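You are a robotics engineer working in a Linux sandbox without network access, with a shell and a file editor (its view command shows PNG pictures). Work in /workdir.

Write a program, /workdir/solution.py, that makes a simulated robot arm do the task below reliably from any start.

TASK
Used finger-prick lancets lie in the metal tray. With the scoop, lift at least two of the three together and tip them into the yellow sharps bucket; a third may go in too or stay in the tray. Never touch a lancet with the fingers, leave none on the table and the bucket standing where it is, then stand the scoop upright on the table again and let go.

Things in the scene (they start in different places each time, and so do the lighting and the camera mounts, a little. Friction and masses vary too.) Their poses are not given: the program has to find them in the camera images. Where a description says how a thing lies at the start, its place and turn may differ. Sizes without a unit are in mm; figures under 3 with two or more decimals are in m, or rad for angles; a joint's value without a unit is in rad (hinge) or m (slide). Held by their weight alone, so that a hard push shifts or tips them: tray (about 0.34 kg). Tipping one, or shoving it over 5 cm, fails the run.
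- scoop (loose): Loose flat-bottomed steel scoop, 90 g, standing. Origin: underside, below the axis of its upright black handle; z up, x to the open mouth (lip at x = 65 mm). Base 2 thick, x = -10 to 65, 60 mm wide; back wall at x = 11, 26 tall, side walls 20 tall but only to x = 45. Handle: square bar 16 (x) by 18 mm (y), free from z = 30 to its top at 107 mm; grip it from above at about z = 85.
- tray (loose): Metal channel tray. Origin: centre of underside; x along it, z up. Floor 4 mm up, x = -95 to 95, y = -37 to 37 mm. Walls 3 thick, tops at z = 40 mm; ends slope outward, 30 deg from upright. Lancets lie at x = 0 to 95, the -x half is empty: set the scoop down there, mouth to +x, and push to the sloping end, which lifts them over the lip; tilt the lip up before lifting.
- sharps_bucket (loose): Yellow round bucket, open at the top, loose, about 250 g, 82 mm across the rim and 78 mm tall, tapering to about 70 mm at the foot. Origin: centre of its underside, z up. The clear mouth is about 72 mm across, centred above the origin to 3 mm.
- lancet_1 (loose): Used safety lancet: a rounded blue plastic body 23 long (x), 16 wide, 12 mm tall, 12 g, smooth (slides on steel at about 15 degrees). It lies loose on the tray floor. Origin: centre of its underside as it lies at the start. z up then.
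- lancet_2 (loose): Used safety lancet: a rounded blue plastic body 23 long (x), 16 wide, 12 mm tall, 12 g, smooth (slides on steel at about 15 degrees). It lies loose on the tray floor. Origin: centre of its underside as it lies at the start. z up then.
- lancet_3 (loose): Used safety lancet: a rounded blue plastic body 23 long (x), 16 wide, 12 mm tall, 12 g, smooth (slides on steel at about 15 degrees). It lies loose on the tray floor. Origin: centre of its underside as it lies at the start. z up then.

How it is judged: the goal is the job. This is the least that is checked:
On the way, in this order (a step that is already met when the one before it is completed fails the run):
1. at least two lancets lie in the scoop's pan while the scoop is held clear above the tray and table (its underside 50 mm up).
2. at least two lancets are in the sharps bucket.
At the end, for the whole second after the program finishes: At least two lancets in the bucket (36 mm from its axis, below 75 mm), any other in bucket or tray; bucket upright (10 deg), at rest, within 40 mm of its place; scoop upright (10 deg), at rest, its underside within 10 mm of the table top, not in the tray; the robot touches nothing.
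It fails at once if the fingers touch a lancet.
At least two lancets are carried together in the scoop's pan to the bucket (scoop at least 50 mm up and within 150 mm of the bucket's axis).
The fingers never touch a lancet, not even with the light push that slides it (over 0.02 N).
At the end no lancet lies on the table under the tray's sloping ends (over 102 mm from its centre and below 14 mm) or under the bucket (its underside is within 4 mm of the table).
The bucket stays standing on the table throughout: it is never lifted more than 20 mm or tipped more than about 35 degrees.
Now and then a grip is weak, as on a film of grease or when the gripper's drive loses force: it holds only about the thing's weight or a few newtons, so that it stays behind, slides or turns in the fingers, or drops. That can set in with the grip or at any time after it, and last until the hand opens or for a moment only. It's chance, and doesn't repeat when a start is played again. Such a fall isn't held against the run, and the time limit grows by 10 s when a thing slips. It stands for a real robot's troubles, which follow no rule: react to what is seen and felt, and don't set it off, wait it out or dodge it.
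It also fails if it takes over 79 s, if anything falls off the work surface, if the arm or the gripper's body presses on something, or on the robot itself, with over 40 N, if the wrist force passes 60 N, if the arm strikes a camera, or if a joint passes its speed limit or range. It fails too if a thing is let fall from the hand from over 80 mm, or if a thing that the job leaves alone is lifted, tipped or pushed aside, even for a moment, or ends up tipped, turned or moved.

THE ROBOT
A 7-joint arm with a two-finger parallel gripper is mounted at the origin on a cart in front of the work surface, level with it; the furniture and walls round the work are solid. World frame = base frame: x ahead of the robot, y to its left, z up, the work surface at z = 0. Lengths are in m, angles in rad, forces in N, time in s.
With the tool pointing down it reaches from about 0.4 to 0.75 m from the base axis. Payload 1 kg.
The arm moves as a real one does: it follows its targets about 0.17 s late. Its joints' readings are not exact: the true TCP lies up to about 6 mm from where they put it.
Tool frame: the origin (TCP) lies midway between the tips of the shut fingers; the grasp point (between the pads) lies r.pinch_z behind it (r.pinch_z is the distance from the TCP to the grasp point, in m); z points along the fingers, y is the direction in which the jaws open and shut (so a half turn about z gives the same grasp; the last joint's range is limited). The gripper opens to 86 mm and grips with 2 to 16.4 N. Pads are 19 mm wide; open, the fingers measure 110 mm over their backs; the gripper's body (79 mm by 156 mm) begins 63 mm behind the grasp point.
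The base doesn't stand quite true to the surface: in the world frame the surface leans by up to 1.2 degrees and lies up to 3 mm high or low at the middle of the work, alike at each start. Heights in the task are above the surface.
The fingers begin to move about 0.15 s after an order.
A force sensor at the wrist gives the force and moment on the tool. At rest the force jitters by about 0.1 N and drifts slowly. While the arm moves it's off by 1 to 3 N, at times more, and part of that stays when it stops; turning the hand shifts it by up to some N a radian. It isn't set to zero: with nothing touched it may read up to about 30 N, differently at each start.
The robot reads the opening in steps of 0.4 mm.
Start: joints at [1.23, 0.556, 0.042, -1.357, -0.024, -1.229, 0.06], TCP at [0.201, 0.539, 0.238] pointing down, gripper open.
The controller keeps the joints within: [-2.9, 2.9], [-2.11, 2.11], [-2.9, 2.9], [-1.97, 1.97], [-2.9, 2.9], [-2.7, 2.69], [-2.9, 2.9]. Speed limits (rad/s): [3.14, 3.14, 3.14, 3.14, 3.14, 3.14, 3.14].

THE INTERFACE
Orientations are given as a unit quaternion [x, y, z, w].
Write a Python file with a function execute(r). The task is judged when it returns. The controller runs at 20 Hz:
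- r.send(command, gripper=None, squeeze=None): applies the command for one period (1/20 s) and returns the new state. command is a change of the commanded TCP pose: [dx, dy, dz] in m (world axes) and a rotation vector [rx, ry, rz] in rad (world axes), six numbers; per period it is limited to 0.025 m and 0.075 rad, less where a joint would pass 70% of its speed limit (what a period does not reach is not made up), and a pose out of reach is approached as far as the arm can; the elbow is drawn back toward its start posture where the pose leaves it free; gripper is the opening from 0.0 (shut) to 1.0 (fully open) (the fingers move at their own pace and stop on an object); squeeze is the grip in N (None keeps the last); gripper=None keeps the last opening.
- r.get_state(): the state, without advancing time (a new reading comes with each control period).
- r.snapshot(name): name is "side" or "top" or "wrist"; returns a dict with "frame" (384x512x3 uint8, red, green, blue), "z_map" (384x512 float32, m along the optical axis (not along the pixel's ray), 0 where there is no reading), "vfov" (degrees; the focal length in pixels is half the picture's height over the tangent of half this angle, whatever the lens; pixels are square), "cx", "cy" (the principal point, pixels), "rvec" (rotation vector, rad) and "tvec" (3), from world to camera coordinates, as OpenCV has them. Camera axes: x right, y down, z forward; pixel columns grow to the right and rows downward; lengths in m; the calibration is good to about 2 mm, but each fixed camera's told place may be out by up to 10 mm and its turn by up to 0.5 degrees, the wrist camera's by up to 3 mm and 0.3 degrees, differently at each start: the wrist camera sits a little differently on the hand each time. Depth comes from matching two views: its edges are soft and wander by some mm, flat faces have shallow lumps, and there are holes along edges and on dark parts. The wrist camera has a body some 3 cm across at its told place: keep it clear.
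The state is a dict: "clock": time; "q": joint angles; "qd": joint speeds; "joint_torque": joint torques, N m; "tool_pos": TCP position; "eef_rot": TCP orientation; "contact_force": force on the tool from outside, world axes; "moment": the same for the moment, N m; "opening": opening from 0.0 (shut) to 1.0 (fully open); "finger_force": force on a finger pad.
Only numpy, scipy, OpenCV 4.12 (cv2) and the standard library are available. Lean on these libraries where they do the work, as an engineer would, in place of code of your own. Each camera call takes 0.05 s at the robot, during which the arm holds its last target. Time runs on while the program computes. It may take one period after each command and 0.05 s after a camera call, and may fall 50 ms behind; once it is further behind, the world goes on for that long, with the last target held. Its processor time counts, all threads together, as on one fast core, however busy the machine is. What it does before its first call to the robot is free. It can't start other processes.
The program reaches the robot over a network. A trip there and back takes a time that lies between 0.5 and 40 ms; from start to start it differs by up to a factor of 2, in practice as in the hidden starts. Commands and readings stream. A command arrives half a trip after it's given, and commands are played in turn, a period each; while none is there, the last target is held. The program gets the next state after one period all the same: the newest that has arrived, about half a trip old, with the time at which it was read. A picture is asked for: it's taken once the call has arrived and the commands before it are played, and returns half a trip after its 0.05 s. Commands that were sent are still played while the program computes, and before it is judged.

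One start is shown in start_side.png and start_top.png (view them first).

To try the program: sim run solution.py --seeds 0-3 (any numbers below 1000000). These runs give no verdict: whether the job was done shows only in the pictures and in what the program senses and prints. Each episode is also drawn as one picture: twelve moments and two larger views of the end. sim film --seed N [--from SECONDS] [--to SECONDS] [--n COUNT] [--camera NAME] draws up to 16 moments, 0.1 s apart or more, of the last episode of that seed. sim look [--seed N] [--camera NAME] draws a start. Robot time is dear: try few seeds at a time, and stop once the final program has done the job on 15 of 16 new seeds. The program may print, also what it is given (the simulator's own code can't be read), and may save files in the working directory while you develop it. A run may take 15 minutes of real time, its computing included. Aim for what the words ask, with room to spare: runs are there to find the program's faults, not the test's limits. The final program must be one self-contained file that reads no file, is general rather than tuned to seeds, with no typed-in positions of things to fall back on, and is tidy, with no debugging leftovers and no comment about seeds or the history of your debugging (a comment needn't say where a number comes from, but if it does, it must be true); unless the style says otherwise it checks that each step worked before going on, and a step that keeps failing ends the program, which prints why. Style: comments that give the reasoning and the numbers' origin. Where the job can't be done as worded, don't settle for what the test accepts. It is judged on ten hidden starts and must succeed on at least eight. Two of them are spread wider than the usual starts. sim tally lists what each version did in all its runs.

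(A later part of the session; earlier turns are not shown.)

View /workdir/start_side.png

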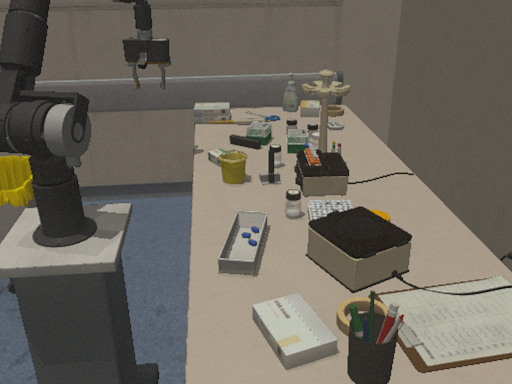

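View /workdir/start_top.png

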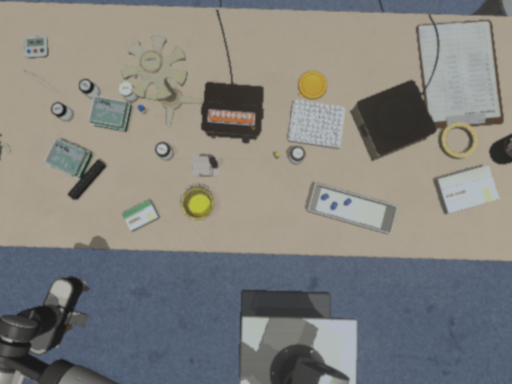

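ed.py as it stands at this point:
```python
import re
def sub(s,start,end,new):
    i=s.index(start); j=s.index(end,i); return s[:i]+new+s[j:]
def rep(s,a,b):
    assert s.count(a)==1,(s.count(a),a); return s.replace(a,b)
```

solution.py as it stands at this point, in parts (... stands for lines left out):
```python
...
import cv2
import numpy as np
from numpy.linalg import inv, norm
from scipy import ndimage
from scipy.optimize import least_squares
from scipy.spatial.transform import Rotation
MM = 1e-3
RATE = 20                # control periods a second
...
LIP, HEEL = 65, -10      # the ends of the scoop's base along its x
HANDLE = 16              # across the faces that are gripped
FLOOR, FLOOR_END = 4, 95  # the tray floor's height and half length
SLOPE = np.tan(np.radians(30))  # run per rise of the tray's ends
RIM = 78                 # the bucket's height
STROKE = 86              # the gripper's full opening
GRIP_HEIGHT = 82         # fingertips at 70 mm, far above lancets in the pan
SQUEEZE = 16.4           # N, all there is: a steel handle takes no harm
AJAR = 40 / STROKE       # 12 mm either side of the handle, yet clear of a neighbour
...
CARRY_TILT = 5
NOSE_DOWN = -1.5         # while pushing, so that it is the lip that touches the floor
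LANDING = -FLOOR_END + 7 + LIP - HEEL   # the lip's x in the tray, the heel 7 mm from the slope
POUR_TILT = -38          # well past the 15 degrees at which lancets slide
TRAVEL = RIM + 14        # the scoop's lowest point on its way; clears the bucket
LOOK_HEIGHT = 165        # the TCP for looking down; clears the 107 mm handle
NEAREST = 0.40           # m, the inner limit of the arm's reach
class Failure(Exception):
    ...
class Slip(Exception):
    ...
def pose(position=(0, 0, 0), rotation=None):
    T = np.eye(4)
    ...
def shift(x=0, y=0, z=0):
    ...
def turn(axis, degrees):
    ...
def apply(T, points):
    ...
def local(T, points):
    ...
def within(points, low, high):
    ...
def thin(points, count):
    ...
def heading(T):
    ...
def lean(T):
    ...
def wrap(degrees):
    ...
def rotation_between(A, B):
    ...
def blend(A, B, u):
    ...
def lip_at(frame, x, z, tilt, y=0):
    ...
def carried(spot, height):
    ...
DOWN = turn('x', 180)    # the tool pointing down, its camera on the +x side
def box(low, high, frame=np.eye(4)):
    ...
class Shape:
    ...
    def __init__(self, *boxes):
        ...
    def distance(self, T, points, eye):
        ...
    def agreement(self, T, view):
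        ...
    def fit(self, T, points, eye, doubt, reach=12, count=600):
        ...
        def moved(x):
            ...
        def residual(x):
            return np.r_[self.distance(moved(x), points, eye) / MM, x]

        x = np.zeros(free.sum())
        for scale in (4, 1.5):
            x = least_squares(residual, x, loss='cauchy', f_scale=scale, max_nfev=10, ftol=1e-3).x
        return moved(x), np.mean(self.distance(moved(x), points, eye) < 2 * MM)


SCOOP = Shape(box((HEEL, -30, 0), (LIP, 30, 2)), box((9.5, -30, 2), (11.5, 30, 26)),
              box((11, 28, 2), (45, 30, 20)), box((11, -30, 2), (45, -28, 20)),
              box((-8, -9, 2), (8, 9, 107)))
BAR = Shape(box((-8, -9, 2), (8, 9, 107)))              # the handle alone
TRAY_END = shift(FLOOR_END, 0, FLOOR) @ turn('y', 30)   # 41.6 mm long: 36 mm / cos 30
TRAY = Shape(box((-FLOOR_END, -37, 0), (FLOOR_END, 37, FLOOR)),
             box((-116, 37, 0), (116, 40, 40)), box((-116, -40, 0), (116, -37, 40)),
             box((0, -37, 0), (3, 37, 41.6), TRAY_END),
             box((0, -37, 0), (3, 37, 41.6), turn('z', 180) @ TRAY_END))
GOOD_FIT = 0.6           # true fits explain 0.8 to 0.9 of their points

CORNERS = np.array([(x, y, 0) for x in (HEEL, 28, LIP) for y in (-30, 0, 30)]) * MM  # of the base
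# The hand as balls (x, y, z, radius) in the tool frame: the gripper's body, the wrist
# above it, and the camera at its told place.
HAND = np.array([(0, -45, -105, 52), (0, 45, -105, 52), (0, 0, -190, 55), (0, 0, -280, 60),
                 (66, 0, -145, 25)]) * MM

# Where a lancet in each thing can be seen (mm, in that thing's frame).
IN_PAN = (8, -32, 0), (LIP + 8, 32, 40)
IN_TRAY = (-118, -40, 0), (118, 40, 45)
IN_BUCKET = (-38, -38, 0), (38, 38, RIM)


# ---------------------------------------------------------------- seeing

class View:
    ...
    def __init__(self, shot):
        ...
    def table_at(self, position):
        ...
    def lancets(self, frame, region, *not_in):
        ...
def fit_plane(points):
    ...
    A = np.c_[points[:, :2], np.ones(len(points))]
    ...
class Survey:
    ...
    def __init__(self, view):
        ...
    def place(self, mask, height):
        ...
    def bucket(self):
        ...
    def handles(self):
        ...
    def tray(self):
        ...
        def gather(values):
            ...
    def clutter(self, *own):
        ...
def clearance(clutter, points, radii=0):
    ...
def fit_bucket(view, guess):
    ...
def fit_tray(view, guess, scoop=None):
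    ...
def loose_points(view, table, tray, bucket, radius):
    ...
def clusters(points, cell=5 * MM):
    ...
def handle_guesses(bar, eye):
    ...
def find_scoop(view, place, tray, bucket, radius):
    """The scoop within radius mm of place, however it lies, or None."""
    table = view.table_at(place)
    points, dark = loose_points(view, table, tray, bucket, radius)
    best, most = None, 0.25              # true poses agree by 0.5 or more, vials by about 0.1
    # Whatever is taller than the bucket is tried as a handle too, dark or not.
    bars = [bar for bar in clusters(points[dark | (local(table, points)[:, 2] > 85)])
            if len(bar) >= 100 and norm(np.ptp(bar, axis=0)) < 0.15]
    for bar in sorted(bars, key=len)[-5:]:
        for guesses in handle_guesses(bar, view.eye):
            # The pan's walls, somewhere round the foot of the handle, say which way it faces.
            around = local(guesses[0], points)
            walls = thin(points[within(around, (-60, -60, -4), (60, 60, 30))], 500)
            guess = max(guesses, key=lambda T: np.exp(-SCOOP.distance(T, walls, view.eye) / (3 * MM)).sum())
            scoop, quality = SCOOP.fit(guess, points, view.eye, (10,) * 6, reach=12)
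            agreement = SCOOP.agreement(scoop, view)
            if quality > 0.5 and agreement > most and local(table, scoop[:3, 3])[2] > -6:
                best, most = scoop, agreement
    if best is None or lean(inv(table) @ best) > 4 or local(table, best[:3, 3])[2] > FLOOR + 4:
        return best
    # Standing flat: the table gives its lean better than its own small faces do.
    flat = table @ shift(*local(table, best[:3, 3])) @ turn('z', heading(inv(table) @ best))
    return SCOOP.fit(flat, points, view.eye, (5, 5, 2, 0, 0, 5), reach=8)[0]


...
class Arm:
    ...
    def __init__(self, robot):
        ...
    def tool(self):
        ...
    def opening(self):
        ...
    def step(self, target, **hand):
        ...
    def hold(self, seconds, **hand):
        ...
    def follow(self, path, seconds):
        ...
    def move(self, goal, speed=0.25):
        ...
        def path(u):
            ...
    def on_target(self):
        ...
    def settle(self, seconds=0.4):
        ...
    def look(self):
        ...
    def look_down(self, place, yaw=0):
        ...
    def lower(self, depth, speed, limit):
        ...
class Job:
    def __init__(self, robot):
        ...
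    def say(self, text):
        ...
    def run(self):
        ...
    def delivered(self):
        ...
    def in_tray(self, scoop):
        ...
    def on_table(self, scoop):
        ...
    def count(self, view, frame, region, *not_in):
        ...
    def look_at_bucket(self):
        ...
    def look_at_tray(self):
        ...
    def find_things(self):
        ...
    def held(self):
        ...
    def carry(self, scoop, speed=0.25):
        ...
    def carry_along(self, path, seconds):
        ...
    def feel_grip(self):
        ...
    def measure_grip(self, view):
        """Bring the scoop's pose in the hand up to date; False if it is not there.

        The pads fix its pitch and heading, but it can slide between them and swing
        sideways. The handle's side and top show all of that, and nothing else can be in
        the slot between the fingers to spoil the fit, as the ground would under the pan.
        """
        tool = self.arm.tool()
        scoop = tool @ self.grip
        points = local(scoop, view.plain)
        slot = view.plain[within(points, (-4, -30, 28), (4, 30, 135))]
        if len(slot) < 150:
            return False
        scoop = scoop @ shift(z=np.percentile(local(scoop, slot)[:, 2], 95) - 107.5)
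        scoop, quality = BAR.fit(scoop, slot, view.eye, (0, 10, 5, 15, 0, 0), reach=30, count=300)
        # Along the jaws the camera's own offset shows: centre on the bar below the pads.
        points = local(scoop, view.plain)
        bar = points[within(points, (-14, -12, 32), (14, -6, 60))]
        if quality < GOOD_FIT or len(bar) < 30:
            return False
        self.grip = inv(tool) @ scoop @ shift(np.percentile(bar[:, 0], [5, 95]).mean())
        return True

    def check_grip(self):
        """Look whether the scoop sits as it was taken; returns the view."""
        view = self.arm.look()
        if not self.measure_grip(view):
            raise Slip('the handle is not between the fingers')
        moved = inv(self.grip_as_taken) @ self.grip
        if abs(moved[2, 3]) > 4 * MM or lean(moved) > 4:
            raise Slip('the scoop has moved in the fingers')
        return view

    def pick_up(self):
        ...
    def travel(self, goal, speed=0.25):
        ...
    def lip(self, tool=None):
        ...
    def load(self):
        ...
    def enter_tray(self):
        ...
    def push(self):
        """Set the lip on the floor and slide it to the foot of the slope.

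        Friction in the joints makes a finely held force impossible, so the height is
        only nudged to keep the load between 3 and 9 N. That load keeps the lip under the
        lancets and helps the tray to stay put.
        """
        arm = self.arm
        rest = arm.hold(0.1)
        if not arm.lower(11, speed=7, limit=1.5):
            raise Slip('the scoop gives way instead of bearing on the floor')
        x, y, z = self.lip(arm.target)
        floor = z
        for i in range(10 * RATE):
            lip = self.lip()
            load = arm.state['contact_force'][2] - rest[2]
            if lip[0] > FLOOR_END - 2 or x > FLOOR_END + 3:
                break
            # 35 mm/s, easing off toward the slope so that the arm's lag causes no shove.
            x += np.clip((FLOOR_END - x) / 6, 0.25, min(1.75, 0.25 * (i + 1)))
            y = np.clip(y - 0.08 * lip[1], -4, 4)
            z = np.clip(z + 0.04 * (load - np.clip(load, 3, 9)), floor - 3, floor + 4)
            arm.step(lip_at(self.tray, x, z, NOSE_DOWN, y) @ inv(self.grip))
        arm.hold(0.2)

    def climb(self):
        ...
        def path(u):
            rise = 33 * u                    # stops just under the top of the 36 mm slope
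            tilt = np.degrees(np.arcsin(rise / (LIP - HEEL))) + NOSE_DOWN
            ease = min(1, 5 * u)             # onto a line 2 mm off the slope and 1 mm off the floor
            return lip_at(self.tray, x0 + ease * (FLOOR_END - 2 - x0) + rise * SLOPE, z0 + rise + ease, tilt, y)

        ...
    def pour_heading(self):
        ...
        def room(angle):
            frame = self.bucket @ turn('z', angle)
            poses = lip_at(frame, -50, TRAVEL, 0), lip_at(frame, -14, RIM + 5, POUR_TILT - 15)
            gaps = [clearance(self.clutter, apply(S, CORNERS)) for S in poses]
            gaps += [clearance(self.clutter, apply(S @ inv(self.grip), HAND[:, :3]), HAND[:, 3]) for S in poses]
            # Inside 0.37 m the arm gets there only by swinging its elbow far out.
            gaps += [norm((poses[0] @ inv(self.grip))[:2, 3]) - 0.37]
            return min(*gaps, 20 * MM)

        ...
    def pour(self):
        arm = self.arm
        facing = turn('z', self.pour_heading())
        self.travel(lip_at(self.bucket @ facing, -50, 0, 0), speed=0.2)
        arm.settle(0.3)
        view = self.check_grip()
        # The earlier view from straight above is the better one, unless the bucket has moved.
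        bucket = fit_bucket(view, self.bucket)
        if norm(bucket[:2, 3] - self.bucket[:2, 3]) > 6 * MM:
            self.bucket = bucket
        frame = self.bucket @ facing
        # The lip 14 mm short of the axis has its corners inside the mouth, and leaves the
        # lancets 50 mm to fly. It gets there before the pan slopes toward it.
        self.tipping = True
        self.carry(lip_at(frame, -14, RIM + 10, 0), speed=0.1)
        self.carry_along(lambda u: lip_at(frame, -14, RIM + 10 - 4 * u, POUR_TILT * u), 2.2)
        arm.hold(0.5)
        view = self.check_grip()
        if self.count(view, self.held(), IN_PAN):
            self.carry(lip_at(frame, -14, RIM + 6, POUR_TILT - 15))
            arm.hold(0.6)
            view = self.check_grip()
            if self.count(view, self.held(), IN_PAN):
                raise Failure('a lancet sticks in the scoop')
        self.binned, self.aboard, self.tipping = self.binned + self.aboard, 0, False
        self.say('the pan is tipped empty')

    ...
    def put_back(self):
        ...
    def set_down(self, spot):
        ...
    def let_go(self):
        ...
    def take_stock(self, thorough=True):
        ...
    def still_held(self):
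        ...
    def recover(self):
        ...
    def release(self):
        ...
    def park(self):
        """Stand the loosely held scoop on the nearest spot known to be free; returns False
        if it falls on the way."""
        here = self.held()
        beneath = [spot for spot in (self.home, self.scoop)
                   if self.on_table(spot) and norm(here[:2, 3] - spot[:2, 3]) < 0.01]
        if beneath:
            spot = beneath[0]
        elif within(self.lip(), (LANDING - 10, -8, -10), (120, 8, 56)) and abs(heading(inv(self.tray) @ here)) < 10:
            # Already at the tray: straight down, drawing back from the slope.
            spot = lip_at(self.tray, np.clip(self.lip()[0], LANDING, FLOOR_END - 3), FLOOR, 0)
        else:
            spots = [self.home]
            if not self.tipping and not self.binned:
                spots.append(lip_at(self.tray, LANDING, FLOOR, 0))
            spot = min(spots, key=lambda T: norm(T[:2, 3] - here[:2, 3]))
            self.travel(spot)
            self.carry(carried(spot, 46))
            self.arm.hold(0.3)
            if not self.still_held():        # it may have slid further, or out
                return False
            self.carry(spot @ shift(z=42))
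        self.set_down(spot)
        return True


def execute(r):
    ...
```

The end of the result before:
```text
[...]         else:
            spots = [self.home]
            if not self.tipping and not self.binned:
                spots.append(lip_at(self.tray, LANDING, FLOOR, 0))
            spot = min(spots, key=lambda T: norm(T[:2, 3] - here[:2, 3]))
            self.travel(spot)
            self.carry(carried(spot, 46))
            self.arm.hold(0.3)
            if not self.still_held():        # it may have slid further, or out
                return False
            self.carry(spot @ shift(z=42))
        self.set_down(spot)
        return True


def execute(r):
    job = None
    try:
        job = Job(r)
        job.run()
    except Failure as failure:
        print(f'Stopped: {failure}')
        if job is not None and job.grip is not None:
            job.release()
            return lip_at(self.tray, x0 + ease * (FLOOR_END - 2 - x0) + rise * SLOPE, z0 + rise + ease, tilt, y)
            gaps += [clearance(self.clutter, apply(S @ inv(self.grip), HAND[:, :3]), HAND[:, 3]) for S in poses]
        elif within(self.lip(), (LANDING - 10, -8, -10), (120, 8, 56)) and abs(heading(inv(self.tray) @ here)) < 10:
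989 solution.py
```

```bash
cd /workdir; cat > e8.py <<'E'
from ed import *
s=open('solution.py').read()
s=rep(s,"""        if not arm.lower(11, speed=7, limit=1.5):
            raise Slip('the scoop gives way instead of bearing on the floor')
""","""        for _ in range(3):                   # the sensor can be 1.5 N out in motion: the eye must agree
            if not arm.lower(self.lip(arm.target)[2] - FLOOR + 6, speed=7, limit=1.5):
                raise Slip('the scoop gives way instead of bearing on the floor')
            if self.lip()[2] < FLOOR + 2.5:
                break
""")
s=rep(s,"IN_PAN = (8, -32, 0), (LIP + 8, 32, 40)","IN_PAN = (8, -31, 0), (LIP + 8, 31, 40)")
s=rep(s,"IN_TRAY = (-118, -40, 0), (118, 40, 45)","IN_TRAY = (-116, -37, 0), (116, 37, 45)")
s=rep(s,"            return lip_at(self.tray, x0 + ease * (FLOOR_END - 2 - x0) + rise * SLOPE, z0 + rise + ease, tilt, y)","            x = x0 + ease * (FLOOR_END - 2 - x0) + rise * SLOPE\n            return lip_at(self.tray, x, z0 + rise + ease, tilt, y)")
s=rep(s,"""            gaps += [clearance(self.clutter, apply(S @ inv(self.grip), HAND[:, :3]), HAND[:, 3]) for S in poses]
""","""            tools = [S @ inv(self.grip) for S in poses]
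            gaps += [clearance(self.clutter, apply(T, HAND[:, :3]), HAND[:, 3]) for T in tools]
""")
s=rep(s,"norm((poses[0] @ inv(self.grip))[:2, 3])","norm(tools[0][:2, 3])")
s=rep(s,"(120, 8, 56)) and abs(heading(inv(self.tray) @ here)) < 10:","(120, 8, 56)) and in_line:")
s=rep(s,"        if beneath:\n","        in_line = abs(heading(inv(self.tray) @ here)) < 10\n        if beneath:\n")
s=rep(s,"""        scoop = scoop @ shift(z=np.percentile""","""        # Start from the handle's top, 107 mm up, plus a little for the depth noise.
        scoop = scoop @ shift(z=np.percentile""")
s=rep(s,"""        self.travel(lip_at(self.bucket @ facing, -50""","""        # Stop with the lip just short of the rim, where the scoop hides little of the bucket.
        self.travel(lip_at(self.bucket @ facing, -50""")
s=rep(s,"""        if abs(moved[2, 3]) > 4 * MM""","""        # A firm grip reads steady to about 1 mm and 2 degrees.
        if abs(moved[2, 3]) > 4 * MM""")
s=rep(s,"true fits explain 0.8 to 0.9 of their points","true fits of tray and handle explain about 0.9 of their points")
s=rep(s,"true poses agree by 0.5 or more, vials by about 0.1","true poses agree by 0.45 or more, vials by about 0.1")
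open('solution.py','w').write(s)
E
python3 e8.py; sed -n '1,/^# -* moving/p' solution.py
```

```bash
cd /workdir; sim run solution.py --seeds 100-107 | tee f1.txt
```

```text
"""Scoop the used lancets out of the tray and tip them into the sharps bucket.

The top camera says roughly where things are; the wrist camera then fits each
thing's known shape to its depth picture. The scoop in the hand is measured with
that same camera, so the camera's and the joints' errors mostly cancel between the
scoop and what it works on.

The handle is gripped with the jaws along the scoop's length: pushing and tipping
then load the flat pads instead of twisting the handle between them.

Poses are 4x4 matrices in m. shift() takes mm, as the task's drawings do, and
angles are in degrees. "Tilt" is the scoop's pitch, positive with the lip up.
"""
import cv2
import numpy as np
from numpy.linalg import inv, norm
from scipy import ndimage
from scipy.optimize import least_squares
from scipy.spatial.transform import Rotation

MM = 1e-3
RATE = 20                # control periods a second

# Sizes from the task description, mm.
LIP, HEEL = 65, -10      # the ends of the scoop's base along its x
HANDLE = 16              # across the faces that are gripped
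FLOOR, FLOOR_END = 4, 95  # the tray floor's height and half length
SLOPE = np.tan(np.radians(30))  # run per rise of the tray's ends
RIM = 78                 # the bucket's height
STROKE = 86              # the gripper's full opening

GRIP_HEIGHT = 82         # fingertips at 70 mm, far above lancets in the pan
SQUEEZE = 16.4           # N, all there is: a steel handle takes no harm
AJAR = 40 / STROKE       # 12 mm either side of the handle, yet clear of a neighbour
# Enough to keep lancets off the lip. With much more, a dropped scoop topples over its heel.
CARRY_TILT = 5
NOSE_DOWN = -1.5         # while pushing, so that it is the lip that touches the floor
LANDING = -FLOOR_END + 7 + LIP - HEEL   # the lip's x in the tray, the heel 7 mm from the slope
POUR_TILT = -38          # well past the 15 degrees at which lancets slide
TRAVEL = RIM + 14        # the scoop's lowest point on its way; clears the bucket
LOOK_HEIGHT = 165        # the TCP for looking down; clears the 107 mm handle
NEAREST = 0.40           # m, the inner limit of the arm's reach


class Failure(Exception):
    """The job cannot go on; the message says why."""


class Slip(Exception):
    """The scoop is no longer held as it was."""


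# ---------------------------------------------------------------- geometry

def pose(position=(0, 0, 0), rotation=None):
    T = np.eye(4)
    T[:3, 3] = position
    if rotation is not None:
        T[:3, :3] = rotation.as_matrix()
    return T


def shift(x=0, y=0, z=0):
    return pose(np.array([x, y, z]) * MM)


def turn(axis, degrees):
    return pose(rotation=Rotation.from_euler(axis, degrees, degrees=True))


def apply(T, points):
    return np.asarray(points) @ T[:3, :3].T + T[:3, 3]


def local(T, points):
    """World points in the frame T, in mm."""
    return apply(inv(T), points) / MM


def within(points, low, high):
    return ((points > low) & (points < high)).all(axis=-1)


def thin(points, count):
    return points[::len(points) // count + 1]


def heading(T):
    return np.degrees(np.arctan2(T[1, 0], T[0, 0]))


def lean(T):
    return np.degrees(np.arccos(np.clip(T[2, 2], -1, 1)))


def wrap(degrees):
    return (degrees + 180) % 360 - 180


def rotation_between(A, B):
    return Rotation.from_matrix(B[:3, :3] @ A[:3, :3].T).as_rotvec()


def blend(A, B, u):
    rotation = Rotation.from_rotvec(u * rotation_between(A, B)) * Rotation.from_matrix(A[:3, :3])
    return pose(A[:3, 3] + u * (B[:3, 3] - A[:3, 3]), rotation)


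def lip_at(frame, x, z, tilt, y=0):
    """The scoop's pose with the middle of its lip at (x, y, z) mm in frame."""
    return frame @ shift(x, y, z) @ turn('y', -tilt) @ shift(-LIP)


def carried(spot, height):
    """The scoop over spot at its carrying tilt, its heel height mm up."""
    return spot @ shift(HEEL, 0, height) @ turn('y', -CARRY_TILT) @ shift(-HEEL)


DOWN = turn('x', 180)    # the tool pointing down, its camera on the +x side


# ---------------------------------------------------------------- shapes

def box(low, high, frame=np.eye(4)):
    """A box's six faces as (centre, axes with the outward normal last, half sizes)."""
    low, high = np.array(low) * MM, np.array(high) * MM
    half = (high - low) / 2
    faces = []
    for k in range(3):
        for sign in (-1, 1):
            axes = np.roll(np.eye(3), -k - 1, axis=0)
            axes[2] *= sign
            faces.append((apply(frame, (low + high) / 2 + axes[2] * half[k]),
                          axes @ frame[:3, :3].T, np.r_[np.roll(half, -k - 1)[:2], 0]))
    return faces


class Shape:
    """A thing made of boxes, to be fitted to depth points."""

    def __init__(self, *boxes):
        self.centre, self.axes, self.half = map(np.array, zip(*sum(boxes, [])))
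        self.low, self.high = self.centre.min(axis=0) / MM, self.centre.max(axis=0) / MM

    def distance(self, T, points, eye):
        """From each point to the nearest face turned to the camera. Leaving out the
        others keeps a fit from settling on the wrong side of a thin wall."""
        back = inv(T)
        facing = np.einsum('fi,fi->f', apply(back, eye) - self.centre, self.axes[:, 2]) > 0
        axes = self.axes[facing]
        q = (apply(back, points) @ axes.reshape(-1, 3).T).reshape(len(points), len(axes), 3)
        q = np.abs(q - np.einsum('fij,fj->fi', axes, self.centre[facing])) - self.half[facing]
        q = np.maximum(q, 0)
        return np.sqrt(np.einsum('nfi,nfi->nf', q, q).min(axis=1))

    def agreement(self, T, view):
        """The share of the shape's outline in the picture at which the camera reads the
        shape's depth, less the share at which it sees past it. Hidden parts count as neither."""
        steps = np.linspace(-0.8, 0.8, 7)
        grid = np.array([(a, b, 0) for a in steps for b in steps])
        to_camera = inv(view.camera) @ T
        points = apply(to_camera, self.centre[:, None] + (grid * self.half[:, None]) @ self.axes)
        facing = -np.einsum('fni,fi->fn', points, self.axes[:, 2] @ to_camera[:3, :3].T)
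        area = np.maximum(facing, 0) * self.half[:, :2].prod(axis=1)[:, None]
        col, row = np.round(points[..., :2] / points[..., 2:] * view.focal + view.centre).transpose(2, 0, 1)
        depth = ndimage.map_coordinates(view.depth, [row, col], order=0)
        behind = (depth - points[..., 2]) / MM
        return (area[np.abs(behind) < 6].sum() - area[behind > 6].sum()) / area.sum()

    def fit(self, T, points, eye, doubt, reach=12, count=600):
        """Refine T; returns it and the share of nearby points within 2 mm of the shape.

        doubt is how far T may be out in its own x, y, z (mm) and about them (degrees);
        0 locks a direction. The loss is robust because depth edges are smeared.
        """
        points = thin(points[within(local(T, points), self.low - reach, self.high + reach)], 4 * count)
        points = points[self.distance(T, points, eye) < reach * MM]
        if len(points) < 60:
            return T, 0.0
        points = thin(points, count)
        doubt = np.array(doubt, float)
        free = doubt > 0

        def moved(x):
            d = np.zeros(6)
            d[free] = x * doubt[free]
            return T @ pose(d[:3] * MM, Rotation.from_rotvec(d[3:], degrees=True))

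        def residual(x):
            return np.r_[self.distance(moved(x), points, eye) / MM, x]

        x = np.zeros(free.sum())
        for scale in (4, 1.5):
            x = least_squares(residual, x, loss='cauchy', f_scale=scale, max_nfev=10, ftol=1e-3).x
        return moved(x), np.mean(self.distance(moved(x), points, eye) < 2 * MM)


SCOOP = Shape(box((HEEL, -30, 0), (LIP, 30, 2)), box((9.5, -30, 2), (11.5, 30, 26)),
              box((11, 28, 2), (45, 30, 20)), box((11, -30, 2), (45, -28, 20)),
              box((-8, -9, 2), (8, 9, 107)))
BAR = Shape(box((-8, -9, 2), (8, 9, 107)))              # the handle alone
TRAY_END = shift(FLOOR_END, 0, FLOOR) @ turn('y', 30)   # 41.6 mm long: 36 mm / cos 30
TRAY = Shape(box((-FLOOR_END, -37, 0), (FLOOR_END, 37, FLOOR)),
             box((-116, 37, 0), (116, 40, 40)), box((-116, -40, 0), (116, -37, 40)),
             box((0, -37, 0), (3, 37, 41.6), TRAY_END),
             box((0, -37, 0), (3, 37, 41.6), turn('z', 180) @ TRAY_END))
GOOD_FIT = 0.6           # true fits of tray and handle explain about 0.9 of their points

CORNERS = np.array([(x, y, 0) for x in (HEEL, 28, LIP) for y in (-30, 0, 30)]) * MM  # of the base
# The hand as balls (x, y, z, radius) in the tool frame: the gripper's body, the wrist
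# above it, and the camera at its told place.
HAND = np.array([(0, -45, -105, 52), (0, 45, -105, 52), (0, 0, -190, 55), (0, 0, -280, 60),
                 (66, 0, -145, 25)]) * MM

# Where a lancet in each thing can be seen (mm, in that thing's frame).
IN_PAN = (8, -31, 0), (LIP + 8, 31, 40)
IN_TRAY = (-116, -37, 0), (116, 37, 45)
IN_BUCKET = (-38, -38, 0), (38, 38, RIM)


# ---------------------------------------------------------------- seeing

class View:
    """One picture as coloured world points."""

    def __init__(self, shot):
        self.depth = shot['z_map']
        self.focal = self.depth.shape[0] / 2 / np.tan(np.radians(shot['vfov']) / 2)
        self.centre = np.array([shot['cx'], shot['cy']])
        self.camera = inv(pose(np.ravel(shot['tvec']), Rotation.from_rotvec(np.ravel(shot['rvec']))))
        self.eye = self.camera[:3, 3]
        row, col = np.indices(self.depth.shape, dtype=np.float32)
        rays = cv2.merge([np.float32((col - self.centre[0]) / self.focal),
                          np.float32((row - self.centre[1]) / self.focal), np.ones_like(col)])
        self.rays = cv2.transform(rays, self.camera[:3, :3])
        self.xyz = self.rays * self.depth[..., None] + self.eye.astype(np.float32)
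        self.valid = self.depth > 0
        hsv = cv2.cvtColor(shot['frame'], cv2.COLOR_RGB2HSV)
        self.brightness = hsv[..., 2]
        # Hue and saturation hold up in shadow. Steel and table have a saturation of 40 at
        # most, lancets and bucket mostly over 100.
        self.blue = cv2.inRange(hsv, (100, 65, 20), (125, 255, 255)) > 0
        self.yellow = cv2.inRange(hsv, (20, 78, 30), (40, 255, 255)) > 0
        plain = self.valid & ~self.blue & ~self.yellow
        self.plain, self.plain_brightness = self.xyz[plain], self.brightness[plain]

    def table_at(self, position):
        """A frame on the table's surface under position, from the table round it."""
        points = self.xyz[::3, ::3][self.valid[::3, ::3]]
        plane = fit_plane(points[norm(points[:, :2] - position[:2], axis=1) < 0.25])
        tilt = Rotation.align_vectors([[-plane[0], -plane[1], 1]], [[0, 0, 1]])[0]
        return pose((*position[:2], plane @ [*position[:2], 1]), tilt)

    def lancets(self, frame, region, *not_in):
        """The blue points in a region of frame (mm) and their area (mm^2), leaving out
        those in the (frame, region) pairs not_in."""
        # Eroded, because depth at a lancet's outline belongs partly to what is behind it.
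        seen = self.valid & ndimage.binary_erosion(self.blue)
        points = local(frame, self.xyz[seen])
        inside = within(points, *region)
        for other, part in not_in:
            inside &= ~within(local(other, self.xyz[seen]), *part)
        return points[inside], np.sum((self.depth[seen][inside] / self.focal / MM) ** 2)


def fit_plane(points):
    """The table as z = a x + b y + c, closing in on it past whatever stands there."""
    points = points[np.abs(points[:, 2]) < 0.03]
    if len(points) < 200:
        raise Failure('the table is not in view')
    A = np.c_[points[:, :2], np.ones(len(points))]
    plane = np.array([0, 0, np.median(points[:, 2])])
    for tolerance in (15, 10, 6, 4, 3):
        near = np.abs(points[:, 2] - A @ plane) < tolerance * MM
        plane = np.linalg.lstsq(A[near], points[near, 2], rcond=None)[0]
    return plane


class Survey:
    """Rough places of things, from the top camera."""

    def __init__(self, view):
        self.view = view
        self.plane = fit_plane(view.xyz[view.valid][::11])
        self.height = view.xyz[..., 2] - view.xyz[..., :2] @ self.plane[:2] - self.plane[2]
        radius = norm(view.xyz[..., :2], axis=2)
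        # The arm's reach with a margin; the floor beside the table is left out.
        self.work = (view.valid & (radius > 0.3) & (radius < 0.8) & (view.xyz[..., 0] > 0.25)
                     & (self.height > -0.02))
        self.pixel = view.eye[2] / view.focal

    def place(self, mask, height):
        """Where a blob stands on the table, given its height (depth at edges is poor)."""
        eye, ray = self.view.eye, self.view.rays[mask].mean(axis=0)
        xy = (eye + ray * (height - eye[2]) / ray[2])[:2]
        return np.r_[xy, self.plane @ [*xy, 1]]

    def bucket(self):
        """The yellow blob that is hollow: a flat yellow lid has no spread of heights."""
        labels, _ = ndimage.label(self.view.yellow)
        found = []
        for i in np.flatnonzero(np.bincount(labels.ravel()) * self.pixel ** 2 > 0.0015)[1:]:
            blob = labels == i
            if (blob & self.work).sum() > blob.sum() / 2:
                low, high = np.percentile(self.height[blob & self.work], [10, 90])
                if high - low > 0.02:
                    found.append((high - low, self.place(blob, 0.06)))
        if not found:
            raise Failure('no yellow bucket in sight')
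        return max(found, key=lambda f: f[0])[1]

    def handles(self):
        """Thin, dark, free-standing posts about as tall as the handle, likeliest first."""
        view = self.view
        dark = view.brightness < 0.45 * np.median(view.brightness[self.work])
        tall = self.work & (self.height > 0.045)
        # Dark things leave holes in the depth, which belong to the blob beside them.
        labels, _ = ndimage.label(tall | (~view.valid & ndimage.binary_dilation(tall, iterations=2)))
        found = []
        for i, window in enumerate(ndimage.find_objects(labels), 1):
            if max(s.stop - s.start for s in window) * self.pixel > 0.07:
                continue
            blob = labels == i
            top = self.height[blob & tall].max(initial=0)
            if 0.07 < top < 0.13 and blob.sum() > 12:
                # Smeared, the handle covers about 500 mm^2 and reads 100 mm tall.
                odd = abs(np.log(blob.sum() * self.pixel ** 2 / 5e-4)) + abs(top - 0.1) / 0.03
                found.append((odd - dark[blob].mean(), self.place(blob, 0.1)))
        return [place for _, place in sorted(found, key=lambda f: f[0])]

    def tray(self):
        """Where a height map best matches the tray's rim. Which end is which is left open."""
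        cell = 4 * MM
        xy = self.view.xyz[self.work][:, :2]
        corner = xy.min(axis=0)
        index = tuple(np.round((xy - corner) / cell).astype(int).T)

        def gather(values):
            grid = np.zeros([i.max() + 1 for i in index], np.float32)
            np.add.at(grid, index, values)
            return cv2.GaussianBlur(grid, (0, 0), 0.7)

        # Clipped at the height the smeared rim reads, so tall things score no better.
        heights = gather(np.clip(self.height[self.work], 0, 0.03)) / (gather(1) + 1e-3)
        u, v = (np.indices((71, 71)) - 35) * cell
        # The edges of other things can look a bit like a rim, but they hold no lancets.
        blue = gather((self.view.blue & (self.height < 0.025))[self.work])
        bonus = 1 + np.minimum(cv2.filter2D(blue, -1, np.float32(np.hypot(u, v) < 0.1)) / 40, 1)
        found = []
        for angle in range(0, 180, 4):
            c, s = np.cos(np.radians(angle)), np.sin(np.radians(angle))
            outside = np.maximum(abs(c * u + s * v) - 0.112, abs(c * v - s * u) - 0.0385)
            rim, used = np.exp(-(outside / 0.006) ** 2 / 2), outside < 0.02
            score = bonus * cv2.filter2D(heights, -1, np.float32((rim - rim[used].mean()) * used))
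            found.append((score.max(), angle, np.unravel_index(score.argmax(), score.shape)))
        _, angle, best = max(found)
        xy = corner + cell * np.array(best)
        return pose((*xy, self.plane @ [*xy, 1])) @ turn('z', angle)

    def clutter(self, *own):
        """The tops of things tall enough to be in the way, but for those standing at own."""
        points = self.view.xyz[self.work & (self.height > 0.06)][::2]
        for T in own:
            points = points[norm(points[:, :2] - T[:2, 3], axis=1) > 0.06]
        return points


def clearance(clutter, points, radii=0):
    """The least gap between balls at points and the clutter, taken as solid to the table."""
    offset = points[:, None] - clutter
    offset[..., 2] = np.maximum(offset[..., 2], 0)
    return np.min(norm(offset, axis=2).min(axis=1, initial=1) - radii)


def fit_bucket(view, guess):
    """Fit the bucket's wall, a cone that is 37.5 mm in radius at the rim."""
    frame = view.table_at(guess[:3, 3])
    points = local(frame, view.xyz[view.valid & view.yellow])
    points = points[within(points, (-70, -70, 25), (70, 70, RIM + 5))]
    if len(points) < 200:
        raise Failure('the bucket is not where it was seen')
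    radius = 37.5 + (points[:, 2] - RIM) * 6 / RIM
    fit = least_squares(lambda c: norm(points[:, :2] - c, axis=1) - radius, [0, 0], loss='cauchy')
    if np.mean(np.abs(fit.fun) < 3) < 0.5:
        raise Failure('the yellow thing is not an upright bucket')
    return frame @ shift(*fit.x)


def fit_tray(view, guess, scoop=None):
    frame = view.table_at(guess[:3, 3]) @ turn('z', heading(guess))
    points = view.plain[within(local(frame, view.plain), (-140, -60, 3), (140, 60, 50))]
    if scoop is not None:
        points = points[~within(local(scoop, points), (HEEL - 4, -33, -10), (LIP + 4, 33, 110))]
    tray, quality = TRAY.fit(frame, points, view.eye, (10, 10, 3, 0, 0, 10), reach=20, count=1200)
    if quality < GOOD_FIT:
        raise Failure('the tray is not where it was seen')
    return tray


def loose_points(view, table, tray, bucket, radius):
    """Points within radius mm of table's origin that are neither table, tray nor bucket,
    and which of them are as dark as the handle."""
    points = local(table, view.plain)
    near = (norm(points[:, :2], axis=1) < radius) & (points[:, 2] > 4) & (points[:, 2] < 145)
    points, brightness = view.plain[near], view.plain_brightness[near]
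    t, b = np.abs(local(tray, points)), local(bucket, points)
    # Generous margins, for depth is smeared from a wall's top to the ground behind it.
    shell = (t[:, 2] < 8) | (t[:, 1] > 32) | (t[:, 0] > FLOOR_END - 4 + (t[:, 2] - FLOOR) * SLOPE)
    keep = ~(shell & within(t, -1, (126, 48, 44)))
    keep &= ~((np.abs(norm(b[:, :2], axis=1) - 42) < 10) & (b[:, 2] < RIM + 3))
    return points[keep], brightness[keep] < 0.42 * np.percentile(view.brightness, 70)


def clusters(points, cell=5 * MM):
    """Split points into groups that touch one another."""
    if not len(points):
        return []
    index = tuple(((points - points.min(axis=0)) / cell).astype(int).T)
    grid = np.zeros([i.max() + 1 for i in index], int)
    np.add.at(grid, index, 1)
    labels, count = ndimage.label(grid > 2, np.ones((3, 3, 3)))
    return [points[labels[index] == i] for i in range(1, count + 1)]


def handle_guesses(bar, eye):
    """Poses of a scoop whose handle would be the dark cluster bar: upright under its top,
    or along its long axis either way, each at every 15 degrees about the handle."""
    crown = bar[bar[:, 2] > np.percentile(bar[:, 2], 95) - 4 * MM]
    ends = [(np.median(crown, axis=0), np.array([0, 0, 1.0]))]
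    middle = bar.mean(axis=0)
    axis = np.linalg.svd(bar - middle, full_matrices=False)[2][0]
    away = np.cross(axis, np.cross(middle - eye, axis))
    middle = middle + 6 * MM * away / norm(away)        # only the near side is seen
    ends += [(middle + a * np.percentile((bar - middle) @ a, 98), a) for a in (axis, -axis)]
    return [[pose(top, Rotation.align_vectors([a], [[0, 0, 1]])[0]) @ turn('z', spin) @ shift(z=-107)
             for spin in range(0, 360, 15)] for top, a in ends]


def find_scoop(view, place, tray, bucket, radius):
    """The scoop within radius mm of place, however it lies, or None."""
    table = view.table_at(place)
    points, dark = loose_points(view, table, tray, bucket, radius)
    best, most = None, 0.25              # true poses agree by 0.45 or more, vials by about 0.1
    # Whatever is taller than the bucket is tried as a handle too, dark or not.
    bars = [bar for bar in clusters(points[dark | (local(table, points)[:, 2] > 85)])
            if len(bar) >= 100 and norm(np.ptp(bar, axis=0)) < 0.15]
    for bar in sorted(bars, key=len)[-5:]:
        for guesses in handle_guesses(bar, view.eye):
            # The pan's walls, somewhere round the foot of the handle, say which way it faces.
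            around = local(guesses[0], points)
            walls = thin(points[within(around, (-60, -60, -4), (60, 60, 30))], 500)
            guess = max(guesses, key=lambda T: np.exp(-SCOOP.distance(T, walls, view.eye) / (3 * MM)).sum())
            scoop, quality = SCOOP.fit(guess, points, view.eye, (10,) * 6, reach=12)
            agreement = SCOOP.agreement(scoop, view)
            if quality > 0.5 and agreement > most and local(table, scoop[:3, 3])[2] > -6:
                best, most = scoop, agreement
    if best is None or lean(inv(table) @ best) > 4 or local(table, best[:3, 3])[2] > FLOOR + 4:
        return best
    # Standing flat: the table gives its lean better than its own small faces do.
    flat = table @ shift(*local(table, best[:3, 3])) @ turn('z', heading(inv(table) @ best))
    return SCOOP.fit(flat, points, view.eye, (5, 5, 2, 0, 0, 5), reach=8)[0]


# ---------------------------------------------------------------- moving
```

```text
seed 100: ran (36.66 s, 0.32 s of it while the program computed)
  peaks (forces smoothed over 0.04 s; joint_speed as a share of its limit): {'wrist_N': 13.11, 'joint_speed': 0.34}
  printed:
      8.7 s  holding the scoop
     21.4 s  3 in the pan
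     27.2 s  the pan is tipped empty
     35.3 s  3 in the bucket, 0 in the pan
     35.3 s  done: the scoop stands on the table
seed 101: ran (39.13 s, 0.41 s of it while the program computed)
  peaks (forces smoothed over 0.04 s; joint_speed as a share of its limit): {'wrist_N': 16.09, 'joint_speed': 0.33}
  printed:
      9.2 s  holding the scoop
     22.3 s  3 in the pan
     27.9 s  the pan is tipped empty
     37.8 s  3 in the bucket, 0 in the pan
     37.8 s  done: the scoop stands on the table
seed 102: ran (40.58 s, 0.28 s of it while the program computed)
  peaks (forces smoothed over 0.04 s; joint_speed as a share of its limit): {'wrist_N': 14.84, 'joint_speed': 0.33}
  printed:
     10.1 s  holding the scoop
     24.1 s  a lancet is perched near the lip
     25.2 s  3 in the pan
     31.3 s  the pan is tipped empty
     39.2 s  3 in the bucket, 0 in the pan
     39.2 s  done: the scoop stands on the table
seed 103: ran (40.6 s, 0.35 s of it while the program computed)
  peaks (forces smoothed over 0.04 s; joint_speed as a share of its limit): {'wrist_N': 13.31, 'joint_speed': 0.28}
  printed:
      9.3 s  holding the scoop
     22.7 s  3 in the pan
     28.9 s  the pan is tipped empty
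     39.2 s  3 in the bucket, 0 in the pan
     39.2 s  done: the scoop stands on the table
seed 104: ran (36.53 s, 0.17 s of it while the program computed)
  peaks (forces smoothed over 0.04 s; joint_speed as a share of its limit): {'wrist_N': 13.04, 'joint_speed': 0.34}
  printed:
      8.9 s  holding the scoop
     21.7 s  3 in the pan
     27.6 s  the pan is tipped empty
     35.2 s  3 in the bucket, 0 in the pan
     35.2 s  done: the scoop stands on the table
seed 105: ran (39.23 s, 0.4 s of it while the program computed)
  peaks (forces smoothed over 0.04 s; joint_speed as a share of its limit): {'wrist_N': 15.08, 'joint_speed': 0.37}
  printed:
      9.6 s  holding the scoop
     23.7 s  3 in the pan
     28.9 s  the pan is tipped empty
     37.9 s  3 in the bucket, 0 in the pan
     37.9 s  done: the scoop stands on the table
seed 106: ran (38.63 s, 0.18 s of it while the program computed)
  peaks (forces smoothed over 0.04 s; joint_speed as a share of its limit): {'wrist_N': 14.06, 'joint_speed': 0.34}
  printed:
      9.7 s  holding the scoop
     23.2 s  3 in the pan
     29.6 s  the pan is tipped empty
     37.3 s  3 in the bucket, 0 in the pan
     37.3 s  done: the scoop stands on the table
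seed 107: ran (40.04 s, 0.14 s of it while the program computed)
  peaks (forces smoothed over 0.04 s; joint_speed as a share of its limit): {'wrist_N': 13.39, 'joint_speed': 0.39}
  printed:
     10.1 s  holding the scoop
     24.6 s  3 in the pan
     30.4 s  the pan is tipped empty
     38.7 s  3 in the bucket, 0 in the pan
     38.7 s  done: the scoop stands on the table
seed 100 drawn, picture: /workdir/pics/film_66_100.png
seed 101 drawn, picture: /workdir/pics/film_66_101.png
seed 102 drawn, picture: /workdir/pics/film_66_102.png
seed 103 drawn, picture: /workdir/pics/film_66_103.png
seed 104 drawn, picture: /workdir/pics/film_66_104.png
seed 105 drawn, picture: /workdir/pics/film_66_105.png
seed 106 drawn, picture: /workdir/pics/film_66_106.png
seed 107 drawn, picture: /workdir/pics/film_66_107.png
8 run
```

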